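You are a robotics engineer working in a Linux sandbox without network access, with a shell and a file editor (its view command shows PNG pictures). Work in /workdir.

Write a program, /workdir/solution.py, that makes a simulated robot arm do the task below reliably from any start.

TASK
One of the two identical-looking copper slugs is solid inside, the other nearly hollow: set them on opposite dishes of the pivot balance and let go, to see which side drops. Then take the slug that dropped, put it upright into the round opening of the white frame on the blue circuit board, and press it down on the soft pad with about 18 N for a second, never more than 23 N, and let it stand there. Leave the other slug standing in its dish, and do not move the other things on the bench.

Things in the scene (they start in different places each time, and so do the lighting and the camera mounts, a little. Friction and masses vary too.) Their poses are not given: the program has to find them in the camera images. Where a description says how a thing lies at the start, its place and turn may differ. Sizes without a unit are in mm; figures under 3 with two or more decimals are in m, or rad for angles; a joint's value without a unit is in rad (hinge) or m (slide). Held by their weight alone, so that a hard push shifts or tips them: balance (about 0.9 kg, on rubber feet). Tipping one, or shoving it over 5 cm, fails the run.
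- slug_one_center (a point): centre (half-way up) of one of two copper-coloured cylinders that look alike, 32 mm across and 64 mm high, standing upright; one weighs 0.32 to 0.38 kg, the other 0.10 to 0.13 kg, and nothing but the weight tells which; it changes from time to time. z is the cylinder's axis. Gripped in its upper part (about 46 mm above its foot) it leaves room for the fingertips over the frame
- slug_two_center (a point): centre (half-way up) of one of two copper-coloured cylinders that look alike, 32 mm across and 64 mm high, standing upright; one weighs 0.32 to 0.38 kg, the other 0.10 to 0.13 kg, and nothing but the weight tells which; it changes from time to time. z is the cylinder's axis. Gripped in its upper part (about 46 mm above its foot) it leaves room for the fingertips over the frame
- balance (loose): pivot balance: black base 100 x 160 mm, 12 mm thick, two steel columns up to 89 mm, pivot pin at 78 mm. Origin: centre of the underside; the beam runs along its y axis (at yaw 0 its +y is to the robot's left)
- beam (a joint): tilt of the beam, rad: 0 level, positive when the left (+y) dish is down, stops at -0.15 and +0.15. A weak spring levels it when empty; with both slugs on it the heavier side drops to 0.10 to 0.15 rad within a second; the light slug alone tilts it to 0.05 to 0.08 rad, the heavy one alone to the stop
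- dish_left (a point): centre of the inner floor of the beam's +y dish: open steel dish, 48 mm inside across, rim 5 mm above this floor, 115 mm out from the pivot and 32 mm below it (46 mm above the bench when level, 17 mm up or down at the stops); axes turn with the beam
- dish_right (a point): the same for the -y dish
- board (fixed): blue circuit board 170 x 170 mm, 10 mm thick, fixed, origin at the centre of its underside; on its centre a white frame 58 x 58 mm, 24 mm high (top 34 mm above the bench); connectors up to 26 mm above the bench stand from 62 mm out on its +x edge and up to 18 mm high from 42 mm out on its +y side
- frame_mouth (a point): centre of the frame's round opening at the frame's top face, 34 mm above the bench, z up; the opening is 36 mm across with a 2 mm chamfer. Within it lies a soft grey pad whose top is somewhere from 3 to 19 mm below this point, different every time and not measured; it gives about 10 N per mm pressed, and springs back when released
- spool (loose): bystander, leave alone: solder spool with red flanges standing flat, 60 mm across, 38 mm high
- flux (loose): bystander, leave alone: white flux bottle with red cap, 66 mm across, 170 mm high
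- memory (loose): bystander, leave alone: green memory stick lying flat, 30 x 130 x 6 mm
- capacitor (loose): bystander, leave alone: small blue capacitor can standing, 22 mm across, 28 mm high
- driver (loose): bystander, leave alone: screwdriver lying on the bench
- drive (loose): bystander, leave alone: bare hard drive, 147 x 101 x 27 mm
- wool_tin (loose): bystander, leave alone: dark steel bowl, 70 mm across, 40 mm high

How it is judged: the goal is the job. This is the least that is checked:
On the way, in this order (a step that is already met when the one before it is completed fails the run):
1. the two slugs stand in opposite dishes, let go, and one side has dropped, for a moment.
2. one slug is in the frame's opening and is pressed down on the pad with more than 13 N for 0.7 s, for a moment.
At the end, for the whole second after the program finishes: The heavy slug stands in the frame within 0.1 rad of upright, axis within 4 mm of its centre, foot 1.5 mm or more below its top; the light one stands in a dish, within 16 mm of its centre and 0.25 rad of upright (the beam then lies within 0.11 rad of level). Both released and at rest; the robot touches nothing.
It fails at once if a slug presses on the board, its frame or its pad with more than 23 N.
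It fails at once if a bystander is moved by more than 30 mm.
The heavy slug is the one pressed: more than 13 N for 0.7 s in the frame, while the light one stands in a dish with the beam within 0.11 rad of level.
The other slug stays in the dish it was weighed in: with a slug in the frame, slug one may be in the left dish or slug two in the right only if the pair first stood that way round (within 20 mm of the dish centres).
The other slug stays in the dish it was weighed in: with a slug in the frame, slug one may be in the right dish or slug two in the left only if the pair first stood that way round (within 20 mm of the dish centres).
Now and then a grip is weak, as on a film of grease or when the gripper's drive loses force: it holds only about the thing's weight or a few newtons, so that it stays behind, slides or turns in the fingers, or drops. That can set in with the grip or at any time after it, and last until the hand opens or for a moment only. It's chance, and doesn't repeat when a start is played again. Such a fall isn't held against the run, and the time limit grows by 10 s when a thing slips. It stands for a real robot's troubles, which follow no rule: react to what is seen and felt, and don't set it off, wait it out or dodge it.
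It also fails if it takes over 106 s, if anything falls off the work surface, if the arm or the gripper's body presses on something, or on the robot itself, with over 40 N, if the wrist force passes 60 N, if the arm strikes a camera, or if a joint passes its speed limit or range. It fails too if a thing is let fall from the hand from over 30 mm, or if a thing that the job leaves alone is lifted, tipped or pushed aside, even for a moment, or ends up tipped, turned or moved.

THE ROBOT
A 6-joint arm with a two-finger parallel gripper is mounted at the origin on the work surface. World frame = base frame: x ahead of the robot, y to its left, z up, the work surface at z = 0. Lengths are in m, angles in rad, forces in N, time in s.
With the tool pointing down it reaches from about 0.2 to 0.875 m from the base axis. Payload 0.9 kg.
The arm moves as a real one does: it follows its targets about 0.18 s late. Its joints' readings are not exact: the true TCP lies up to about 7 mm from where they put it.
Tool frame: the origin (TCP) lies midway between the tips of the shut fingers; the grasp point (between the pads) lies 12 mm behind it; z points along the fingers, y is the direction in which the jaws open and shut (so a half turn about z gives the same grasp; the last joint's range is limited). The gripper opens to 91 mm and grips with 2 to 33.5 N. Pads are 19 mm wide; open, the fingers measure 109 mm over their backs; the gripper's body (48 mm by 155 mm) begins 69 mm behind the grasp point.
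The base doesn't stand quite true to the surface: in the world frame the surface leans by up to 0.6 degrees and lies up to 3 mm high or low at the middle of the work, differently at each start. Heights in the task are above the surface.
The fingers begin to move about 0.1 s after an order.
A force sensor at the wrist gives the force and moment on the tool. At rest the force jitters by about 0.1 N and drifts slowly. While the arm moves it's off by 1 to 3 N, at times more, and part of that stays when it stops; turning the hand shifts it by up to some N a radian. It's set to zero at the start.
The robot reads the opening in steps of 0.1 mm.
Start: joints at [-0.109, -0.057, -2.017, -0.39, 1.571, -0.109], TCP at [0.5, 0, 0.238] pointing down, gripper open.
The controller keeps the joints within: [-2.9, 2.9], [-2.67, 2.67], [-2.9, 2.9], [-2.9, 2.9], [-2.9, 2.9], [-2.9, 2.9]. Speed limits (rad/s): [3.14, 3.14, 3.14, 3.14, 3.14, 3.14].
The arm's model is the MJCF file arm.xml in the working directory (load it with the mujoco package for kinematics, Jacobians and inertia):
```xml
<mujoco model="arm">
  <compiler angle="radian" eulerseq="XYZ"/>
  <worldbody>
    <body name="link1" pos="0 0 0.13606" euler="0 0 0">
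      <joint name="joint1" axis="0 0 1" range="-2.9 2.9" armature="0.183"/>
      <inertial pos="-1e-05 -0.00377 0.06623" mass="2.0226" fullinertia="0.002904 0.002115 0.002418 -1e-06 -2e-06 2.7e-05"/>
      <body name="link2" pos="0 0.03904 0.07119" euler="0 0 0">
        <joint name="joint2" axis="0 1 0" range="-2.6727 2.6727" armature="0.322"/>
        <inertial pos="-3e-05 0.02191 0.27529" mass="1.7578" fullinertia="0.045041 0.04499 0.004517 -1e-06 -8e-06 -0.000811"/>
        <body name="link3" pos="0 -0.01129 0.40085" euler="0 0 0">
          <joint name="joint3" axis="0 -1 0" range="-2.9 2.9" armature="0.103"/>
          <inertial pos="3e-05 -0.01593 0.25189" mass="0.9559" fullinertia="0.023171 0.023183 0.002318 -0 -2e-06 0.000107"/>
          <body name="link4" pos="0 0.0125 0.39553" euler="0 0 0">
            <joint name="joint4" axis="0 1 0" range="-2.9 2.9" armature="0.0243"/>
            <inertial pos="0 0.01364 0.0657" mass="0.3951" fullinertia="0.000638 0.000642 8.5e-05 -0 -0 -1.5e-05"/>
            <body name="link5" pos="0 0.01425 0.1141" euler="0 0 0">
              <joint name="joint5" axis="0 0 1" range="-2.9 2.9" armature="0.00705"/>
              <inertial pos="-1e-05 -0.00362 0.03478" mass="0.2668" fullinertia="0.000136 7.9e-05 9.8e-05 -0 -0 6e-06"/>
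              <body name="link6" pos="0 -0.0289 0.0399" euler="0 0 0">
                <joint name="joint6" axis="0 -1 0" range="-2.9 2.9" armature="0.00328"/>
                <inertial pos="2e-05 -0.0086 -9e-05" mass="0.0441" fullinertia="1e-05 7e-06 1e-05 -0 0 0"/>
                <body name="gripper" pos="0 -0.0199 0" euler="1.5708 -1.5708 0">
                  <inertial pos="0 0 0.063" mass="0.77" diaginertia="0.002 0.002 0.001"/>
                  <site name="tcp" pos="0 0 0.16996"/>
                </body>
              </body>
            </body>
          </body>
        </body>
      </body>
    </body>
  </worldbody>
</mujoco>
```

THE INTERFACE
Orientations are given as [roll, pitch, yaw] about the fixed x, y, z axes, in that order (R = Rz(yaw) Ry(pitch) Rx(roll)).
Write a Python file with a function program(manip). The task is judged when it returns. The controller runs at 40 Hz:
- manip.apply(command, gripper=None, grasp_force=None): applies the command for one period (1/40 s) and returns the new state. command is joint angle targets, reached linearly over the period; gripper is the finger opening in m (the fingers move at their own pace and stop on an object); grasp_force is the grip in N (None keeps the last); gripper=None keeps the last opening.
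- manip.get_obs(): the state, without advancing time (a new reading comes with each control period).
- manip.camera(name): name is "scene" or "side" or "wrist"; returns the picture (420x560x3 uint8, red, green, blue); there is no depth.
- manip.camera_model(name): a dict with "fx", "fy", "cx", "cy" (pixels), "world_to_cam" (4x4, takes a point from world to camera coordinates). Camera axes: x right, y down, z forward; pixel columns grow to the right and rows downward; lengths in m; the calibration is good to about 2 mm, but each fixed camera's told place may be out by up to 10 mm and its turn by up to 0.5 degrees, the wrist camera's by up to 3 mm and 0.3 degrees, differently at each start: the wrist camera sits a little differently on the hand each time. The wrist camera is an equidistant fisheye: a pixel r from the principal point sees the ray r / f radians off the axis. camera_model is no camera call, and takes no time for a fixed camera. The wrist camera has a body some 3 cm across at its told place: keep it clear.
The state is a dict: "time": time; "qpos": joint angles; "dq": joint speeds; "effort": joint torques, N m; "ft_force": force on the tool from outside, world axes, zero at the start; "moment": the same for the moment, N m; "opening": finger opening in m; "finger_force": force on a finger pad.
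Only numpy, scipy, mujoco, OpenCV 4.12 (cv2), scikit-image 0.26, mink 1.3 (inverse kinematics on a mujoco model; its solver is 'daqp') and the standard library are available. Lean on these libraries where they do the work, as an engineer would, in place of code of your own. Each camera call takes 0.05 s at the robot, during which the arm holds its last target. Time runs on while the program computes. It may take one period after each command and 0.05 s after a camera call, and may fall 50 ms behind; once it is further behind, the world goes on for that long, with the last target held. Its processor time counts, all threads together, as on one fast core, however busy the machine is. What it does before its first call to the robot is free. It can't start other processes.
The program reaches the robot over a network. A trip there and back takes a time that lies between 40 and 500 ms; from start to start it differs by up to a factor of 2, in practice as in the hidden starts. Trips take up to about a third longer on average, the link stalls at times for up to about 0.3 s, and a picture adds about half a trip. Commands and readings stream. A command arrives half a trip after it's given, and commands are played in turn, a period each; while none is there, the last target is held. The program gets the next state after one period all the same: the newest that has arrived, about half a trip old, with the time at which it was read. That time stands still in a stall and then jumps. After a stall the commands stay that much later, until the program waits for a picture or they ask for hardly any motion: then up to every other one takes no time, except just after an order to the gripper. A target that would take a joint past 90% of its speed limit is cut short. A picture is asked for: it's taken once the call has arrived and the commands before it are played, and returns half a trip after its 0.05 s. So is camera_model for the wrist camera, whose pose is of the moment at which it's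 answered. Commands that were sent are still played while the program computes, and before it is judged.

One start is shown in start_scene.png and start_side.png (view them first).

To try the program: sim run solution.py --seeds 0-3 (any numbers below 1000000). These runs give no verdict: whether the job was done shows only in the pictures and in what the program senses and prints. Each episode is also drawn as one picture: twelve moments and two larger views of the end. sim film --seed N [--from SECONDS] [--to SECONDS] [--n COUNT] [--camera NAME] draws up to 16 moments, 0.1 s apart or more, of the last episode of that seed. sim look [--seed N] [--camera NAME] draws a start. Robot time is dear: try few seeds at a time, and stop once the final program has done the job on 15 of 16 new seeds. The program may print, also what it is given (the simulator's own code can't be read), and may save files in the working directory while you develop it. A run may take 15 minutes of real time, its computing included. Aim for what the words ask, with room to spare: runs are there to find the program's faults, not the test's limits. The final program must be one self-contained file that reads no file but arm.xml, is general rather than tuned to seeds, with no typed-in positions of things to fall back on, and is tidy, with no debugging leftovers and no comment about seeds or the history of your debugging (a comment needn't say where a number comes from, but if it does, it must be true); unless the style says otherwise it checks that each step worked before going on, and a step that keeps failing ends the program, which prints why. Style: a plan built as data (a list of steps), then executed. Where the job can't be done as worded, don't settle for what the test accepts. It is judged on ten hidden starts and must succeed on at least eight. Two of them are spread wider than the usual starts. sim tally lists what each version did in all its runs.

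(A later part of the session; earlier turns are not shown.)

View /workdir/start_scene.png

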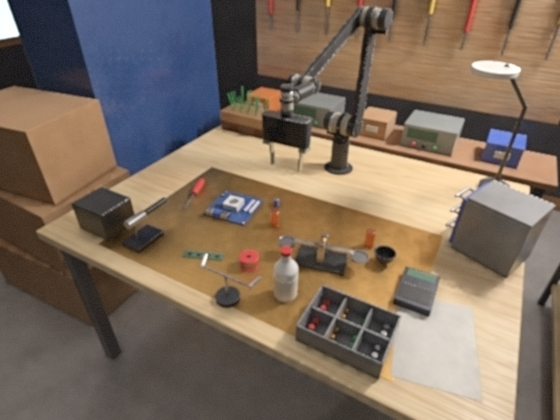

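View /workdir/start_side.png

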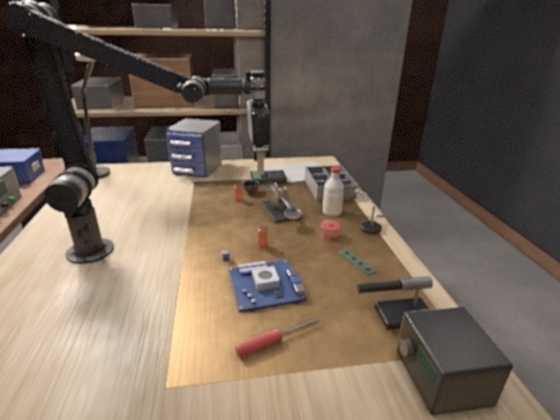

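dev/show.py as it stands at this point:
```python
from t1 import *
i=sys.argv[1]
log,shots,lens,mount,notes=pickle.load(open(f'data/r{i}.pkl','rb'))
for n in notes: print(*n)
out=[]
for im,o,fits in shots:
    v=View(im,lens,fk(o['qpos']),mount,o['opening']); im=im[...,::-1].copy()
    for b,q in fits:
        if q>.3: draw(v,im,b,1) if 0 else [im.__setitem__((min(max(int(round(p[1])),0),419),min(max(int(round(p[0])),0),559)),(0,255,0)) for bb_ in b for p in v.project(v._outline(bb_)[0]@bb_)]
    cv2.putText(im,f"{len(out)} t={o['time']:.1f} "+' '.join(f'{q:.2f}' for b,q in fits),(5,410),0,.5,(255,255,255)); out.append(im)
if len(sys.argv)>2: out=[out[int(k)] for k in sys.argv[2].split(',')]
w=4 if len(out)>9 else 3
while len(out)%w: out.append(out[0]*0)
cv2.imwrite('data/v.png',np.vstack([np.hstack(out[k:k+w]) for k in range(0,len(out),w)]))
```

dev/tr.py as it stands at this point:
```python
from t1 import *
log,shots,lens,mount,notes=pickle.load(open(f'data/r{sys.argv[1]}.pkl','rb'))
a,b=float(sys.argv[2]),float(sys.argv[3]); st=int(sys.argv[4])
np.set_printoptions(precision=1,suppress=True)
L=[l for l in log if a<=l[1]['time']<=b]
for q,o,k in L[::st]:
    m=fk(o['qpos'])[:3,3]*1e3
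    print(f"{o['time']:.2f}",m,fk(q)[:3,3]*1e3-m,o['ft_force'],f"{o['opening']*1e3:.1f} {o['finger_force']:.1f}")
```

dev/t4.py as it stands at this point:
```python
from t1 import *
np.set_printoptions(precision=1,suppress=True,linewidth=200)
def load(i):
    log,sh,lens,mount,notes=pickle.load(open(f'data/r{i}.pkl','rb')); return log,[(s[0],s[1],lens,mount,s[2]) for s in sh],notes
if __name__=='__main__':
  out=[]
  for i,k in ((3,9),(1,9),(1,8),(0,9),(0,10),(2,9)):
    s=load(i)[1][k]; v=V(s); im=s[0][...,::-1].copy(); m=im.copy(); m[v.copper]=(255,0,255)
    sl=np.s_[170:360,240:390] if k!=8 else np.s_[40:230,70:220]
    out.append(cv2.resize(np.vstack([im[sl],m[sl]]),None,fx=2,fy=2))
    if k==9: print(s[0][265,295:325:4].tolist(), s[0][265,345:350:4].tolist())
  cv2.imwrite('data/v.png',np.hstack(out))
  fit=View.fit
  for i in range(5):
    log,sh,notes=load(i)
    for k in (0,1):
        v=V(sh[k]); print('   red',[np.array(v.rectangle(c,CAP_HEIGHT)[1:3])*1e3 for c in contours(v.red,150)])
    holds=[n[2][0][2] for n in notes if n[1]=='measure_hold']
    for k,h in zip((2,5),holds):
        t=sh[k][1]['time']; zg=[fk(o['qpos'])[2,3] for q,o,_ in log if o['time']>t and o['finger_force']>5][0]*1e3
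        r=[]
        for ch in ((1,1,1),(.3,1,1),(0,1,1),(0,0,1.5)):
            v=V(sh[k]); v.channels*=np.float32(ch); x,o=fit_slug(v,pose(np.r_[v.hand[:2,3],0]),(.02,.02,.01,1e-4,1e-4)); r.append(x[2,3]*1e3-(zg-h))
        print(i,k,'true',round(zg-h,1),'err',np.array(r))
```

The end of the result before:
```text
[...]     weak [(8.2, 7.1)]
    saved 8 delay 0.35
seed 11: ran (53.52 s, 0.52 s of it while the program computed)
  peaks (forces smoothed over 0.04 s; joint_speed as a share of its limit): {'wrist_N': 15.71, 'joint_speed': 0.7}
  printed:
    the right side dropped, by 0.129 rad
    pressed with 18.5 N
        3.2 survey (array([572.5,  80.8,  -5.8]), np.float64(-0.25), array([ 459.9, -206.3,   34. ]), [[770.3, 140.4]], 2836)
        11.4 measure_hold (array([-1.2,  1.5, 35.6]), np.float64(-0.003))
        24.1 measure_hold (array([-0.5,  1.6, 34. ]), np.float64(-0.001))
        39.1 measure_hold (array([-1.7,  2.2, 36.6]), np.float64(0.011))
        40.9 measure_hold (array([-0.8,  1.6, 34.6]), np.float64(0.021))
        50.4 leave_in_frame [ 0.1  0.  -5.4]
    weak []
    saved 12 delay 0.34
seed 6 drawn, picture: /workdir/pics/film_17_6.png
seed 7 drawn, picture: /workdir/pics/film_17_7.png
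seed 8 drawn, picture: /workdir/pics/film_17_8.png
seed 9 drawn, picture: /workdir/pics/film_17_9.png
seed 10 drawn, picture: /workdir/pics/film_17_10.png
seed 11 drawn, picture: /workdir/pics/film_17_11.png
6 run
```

```bash
cd /workdir; python dev/show.py 7 0,1,3 >/dev/null; cp data/v.png data/v1.png; python dev/show.py 8 0,1,3 | grep survey; cp data/v.png data/v2.png; python dev/show.py 10 0,1,3,7,8,9,15,16,17 | head -12;  python -c "
import cv2,numpy as np
cv2.imwrite('data/v.png',np.vstack([cv2.imread('data/v1.png'),cv2.imread('data/v2.png'),cv2.imread('data/v.png')]))"; python dev/tr.py 8 7.8 9.2 3;  python dev/tr.py 11 35.7 37.6 4
```

View /workdir/data/v.png

```text
3.3 survey (array([678.2,  28.3,  -5.2]), np.float64(-0.18), array([ 587.5, -262.5,   34. ]), [[792.5, 129.4]], 2656)
7.1 survey (array([665. , 101.6,   0.5]), np.float64(-0.15), array([ 494.5, -234.1,   34. ]), [[797.7, 145.0], [799.9, 143.4]], 2455)
9.2 see_on_bench (array([432.4, 177.4,   0.3]), np.False_)
15.0 measure_hold (array([-1.2, -0.1, 34.6]), np.float64(0.007))
15.0 read_balance (array([665.8, 103.2,   1.2]), np.float64(0.011))
19.6 read_balance (array([665.9, 103. ,   0.7]), np.float64(0.157))
19.6 see_in_dish (1, array([-2.2,  0. , -6.4]))
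33.5 see_on_bench (array([515.7, -17.3,   0.1]), np.False_)
39.0 measure_hold (array([-1.1, -0.5, 34.4]), np.float64(0.015))
39.0 read_balance (array([664.3, 101.8,   0.4]), np.float64(0.127))
43.1 read_balance (array([664.7, 101.9,   0.3]), np.float64(0.147))
43.1 see_in_dish (-1, array([-0.4,  0.1, -1.4]))
45.5 read_balance (array([664.4, 102.7,  -0. ]), np.float64(0.154))
7.81 [625.4 230.4  28.5] [-0.1 -0.  -0.1] [-0.3  0.   0.2] 46.5 0.0
7.90 [625.4 230.3  28.5] [-0.1  0.1 -0.1] [-1.2  1.2  0.8] 33.3 1.2
7.97 [625.6 229.4  28.5] [-0.3  1.  -0.1] [-1.2 -0.5  1.5] 31.0 30.0
8.03 [625.6 229.3  28.5] [-0.3  1.  -0.1] [-1.4 -0.4  1.6] 31.0 30.0
8.11 [625.6 229.5  28.5] [-0.3  0.9  0.6] [-0.8 -0.2  0.9] 30.6 30.6
8.20 [625.6 229.5  28.4] [-0.2  0.9  4.9] [-0.4 -0.2  0.4] 30.9 2.5
8.28 [625.6 229.4  28.3] [-0.3  0.9 13.5] [-0.3  0.   0.2] 30.9 2.1
8.35 [625.6 229.4  28.3] [-0.3  0.9 25.8] [-0.2 -0.1  0.3] 30.9 2.1
8.43 [625.2 229.4  28.4] [ 0.1  1.  39.7] [-0.1 -0.  -0.2] 30.9 2.1
8.50 [624.2 229.4  30.8] [ 1.1  1.  50.3] [ 0.1 -0.4 -0.9] 31.0 2.1
8.57 [623.5 229.4  37.3] [ 1.8  1.  53.9] [-0.2 -0.1 -0.6] 30.9 2.1
8.63 [623.1 229.8  44.6] [ 2.2  0.6 52.2] [-0.9 -0.1 -0.5] 31.8 1.9
8.72 [624.7 229.9  60.8] [ 0.7  0.4 37.6] [-0.2 -0.6 -0.2] 31.6 2.1
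8.80 [625.4 229.8  73.2] [-0.2  0.5 25.5] [-0.5 -0.8 -0.5] 12.3 0.0
8.88 [625.6 230.1  83.4] [-1.6 -0.5 19.1] [-0.4  0.1  0.3] 2.5 0.0
8.94 [625.5 230.6  90.1] [-5.1 -3.1 23.3] [-0.5 -0.2  0.3] 0.6 0.0
9.03 [624.9 232.1  94.8] [-10.8  -8.1  37.6] [-0.1  0.8  0.4] 0.5 0.0
9.10 [624.3 231.4  97.7] [-19.1 -12.4  61.5] [-0.1 -0.4 -0.8] 0.5 0.0
9.17 [623.6 230.6 102.8] [-29.2 -17.8  89.2] [ 0.4  0.3 -0.4] 0.5 0.0
35.71 [641.6   9.   64. ] [-0.1 -0.5 -0.1] [-6.9 -2.   0.3] 46.5 0.0
35.80 [641.5   9.   63.9] [-0.  -0.5 -0.1] [-7.  -2.   0.3] 33.3 0.0
35.91 [641.5   9.   63.9] [-0.  -0.5 -0.1] [-7.6 -2.2  1. ] 30.6 30.0
36.01 [641.5   8.9  63.9] [-0.  -0.4 -0. ] [-7.1 -1.9  0.6] 30.7 12.6
36.11 [641.4   8.8  63.8] [ 0.1 -0.4  1.1] [-7.7 -1.8  0.8] 30.9 2.4
36.20 [641.4   8.8  63.7] [ 0.1 -0.5  3.9] [-7.6 -1.7  0.6] 30.9 2.3
36.30 [641.3   8.6  63.7] [ 0.1 -0.5  8.1] [-7.6 -1.7  0.4] 30.9 2.3
36.41 [641.1   7.5  63.4] [ 0.3  0.4 12.9] [-6.5 -2.1  0.2] 31.0 2.3
36.51 [640.8   5.5  64.6] [ 0.7  2.2 15.6] [-5.2 -3.1  0.2] 31.0 2.3
36.61 [640.9   5.8  68.3] [ 0.5  1.8 14.2] [-5.5 -2.5 -1. ] 31.0 2.9
36.70 [640.8   6.   71.8] [ 0.7  1.5 11.4] [-5.  -2.6 -0.7] 31.2 2.3
36.81 [640.6   6.4  76. ] [0.8 1.1 7.4] [-6.6 -2.7  0.1] 31.6 2.3
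36.91 [640.7   7.9  79.3] [ 0.7 -0.3  7.3] [-6.7 -2.4 -0.1] 31.8 2.3
37.02 [641.1   9.3  81.4] [ 0.4 -1.5 12.7] [-6.1 -2.5  0.1] 31.8 2.3
37.11 [641.1   8.7  82.5] [ 0.4 -0.8 20.8] [-6.6 -2.6 -0.3] 31.8 2.3
37.20 [641.    8.   84.8] [ 0.5 -0.  25.1] [-6.3 -2.4 -0.7] 31.8 2.3
37.31 [641.1   6.6  90.9] [ 0.3  1.5 20.9] [-6.5 -2.8 -0.6] 31.6 2.3
37.42 [641.4   6.7  99.6] [ 0.   1.4 12.4] [-6.8 -3.1 -0.1] 8.4 0.0
37.51 [641.7   8.  105.9] [-0.4  1.2  8.5] [-7.2 -2.9  0.6] 1.2 0.0
```

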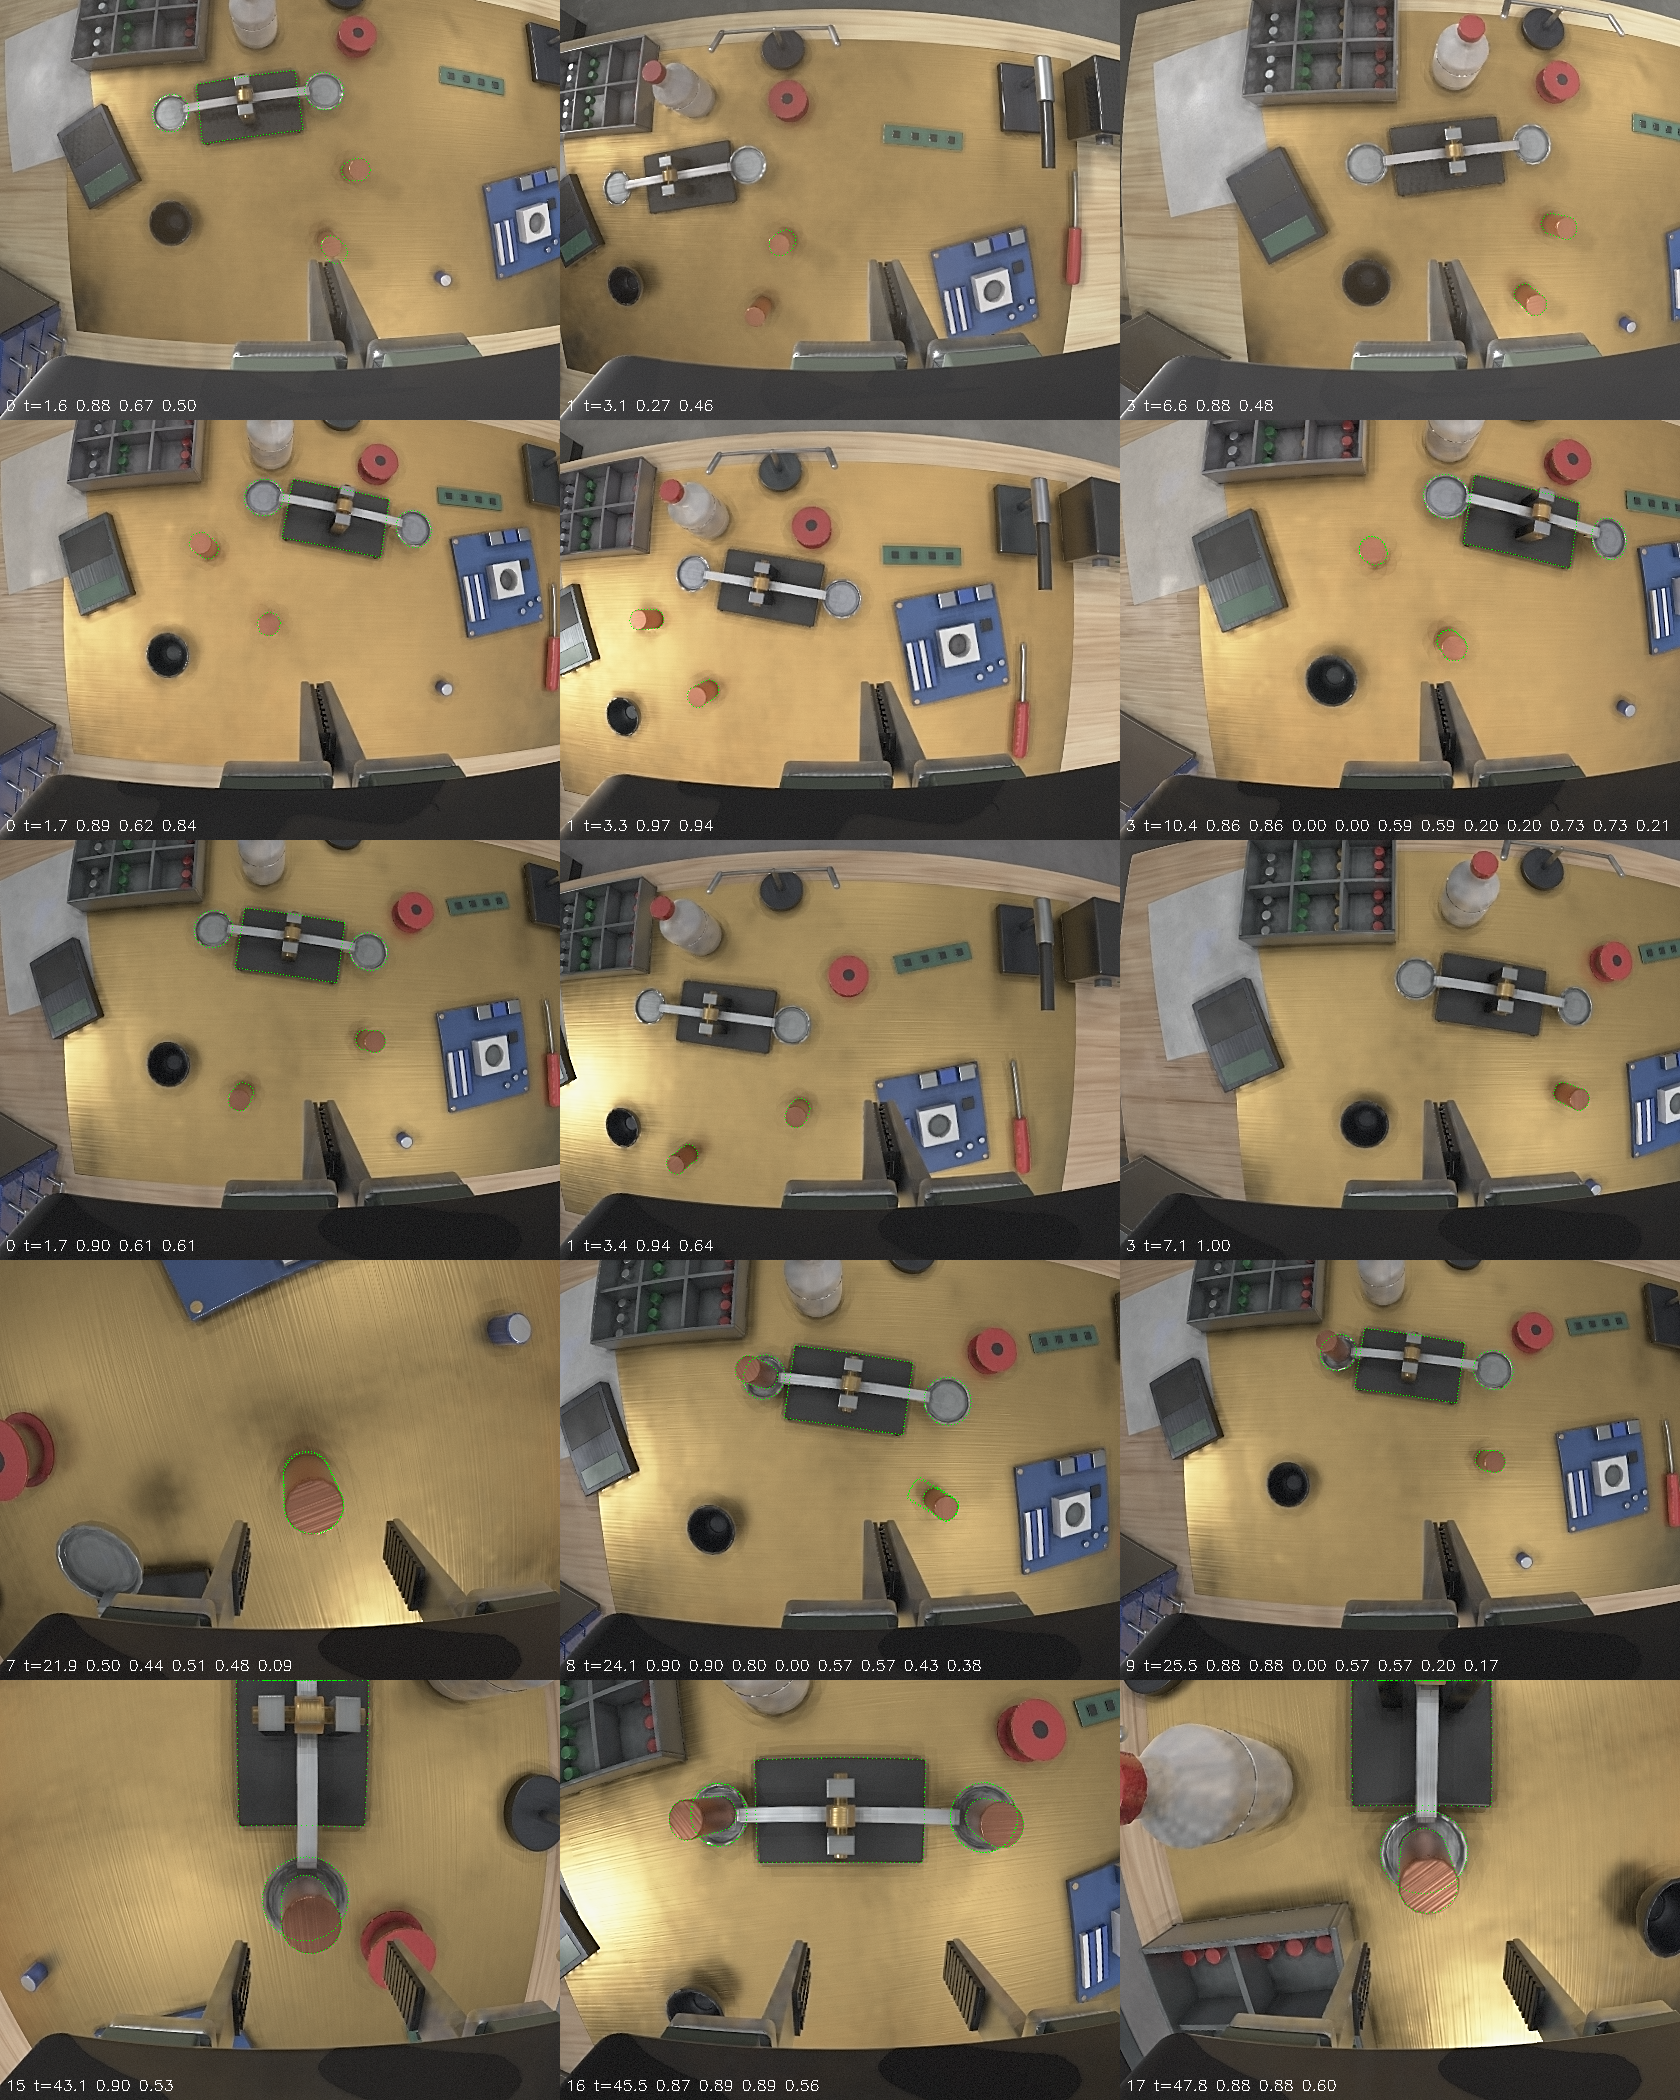

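```bash
cd /workdir; cat > dev/t7.py <<'EOF'
from t4 import *
out=[]
for i,k,sl in ((7,0,np.s_[130:280,270:420]),(7,1,np.s_[200:350,140:290]),(10,7,np.s_[150:300,240:390]),(10,8,np.s_[170:320,300:450]),(10,18,np.s_[205:355,245:395]),(10,19,np.s_[205:355,245:395])):
    s=load(i)[1][k]; v=V(s); im=s[0][...,::-1].copy(); m=im.copy(); m[v.copper]=(255,0,255)
    R,G,B=cv2.split(cv2.GaussianBlur(s[0].astype(np.float32),(0,0),.8)); h=(G-B)/np.maximum(R-B,10)
    print(i,k,np.median(h[v.bench]),np.median(s[0][v.neutral],0))
    im=cv2.resize(im,None,fx=2,fy=2); draw(v,im,[b for b,q in s[4] if len(b[0])>100][0]); im=im[sl[0].start*2:sl[0].stop*2,sl[1].start*2:sl[1].stop*2]
    hh=cv2.applyColorMap(np.clip(h*255/.8,0,255).astype(np.uint8),cv2.COLORMAP_TURBO)
    out.append(np.vstack([im,cv2.resize(np.vstack([m[sl],hh[sl]]),None,fx=2,fy=2)]))
o=np.hstack(out)
b=[]
for i,k,xy in ((10,17,(.799,.144)),(8,1,(.7925,.1294)),(4,9,(.7789,.1469))):
    s=load(i)[1][k]; v=V(s); im=cv2.resize(s[0][...,::-1],None,fx=2,fy=2)
    for r,z in ((.033,0),(.033,.11),(.025,.135),(.013,.15),(.013,.17)): draw(v,im,[ring(r,z)+(*xy,0)])
    b.append(im[:500,:600])
cv2.imwrite('data/v.png',np.vstack([o,np.hstack(b)]))
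EOF
python dev/t7.py
```

View /workdir/data/v.png

```text
7 0 0.62896883 [102. 102.  99.]
7 1 0.62885684 [93. 91. 86.]
10 7 0.6578239 [86. 88. 88.]
10 8 0.65880156 [76. 80. 77.]
10 18 0.657803 [158. 160. 162.]
10 19 0.6584114 [121. 122. 123.]
```

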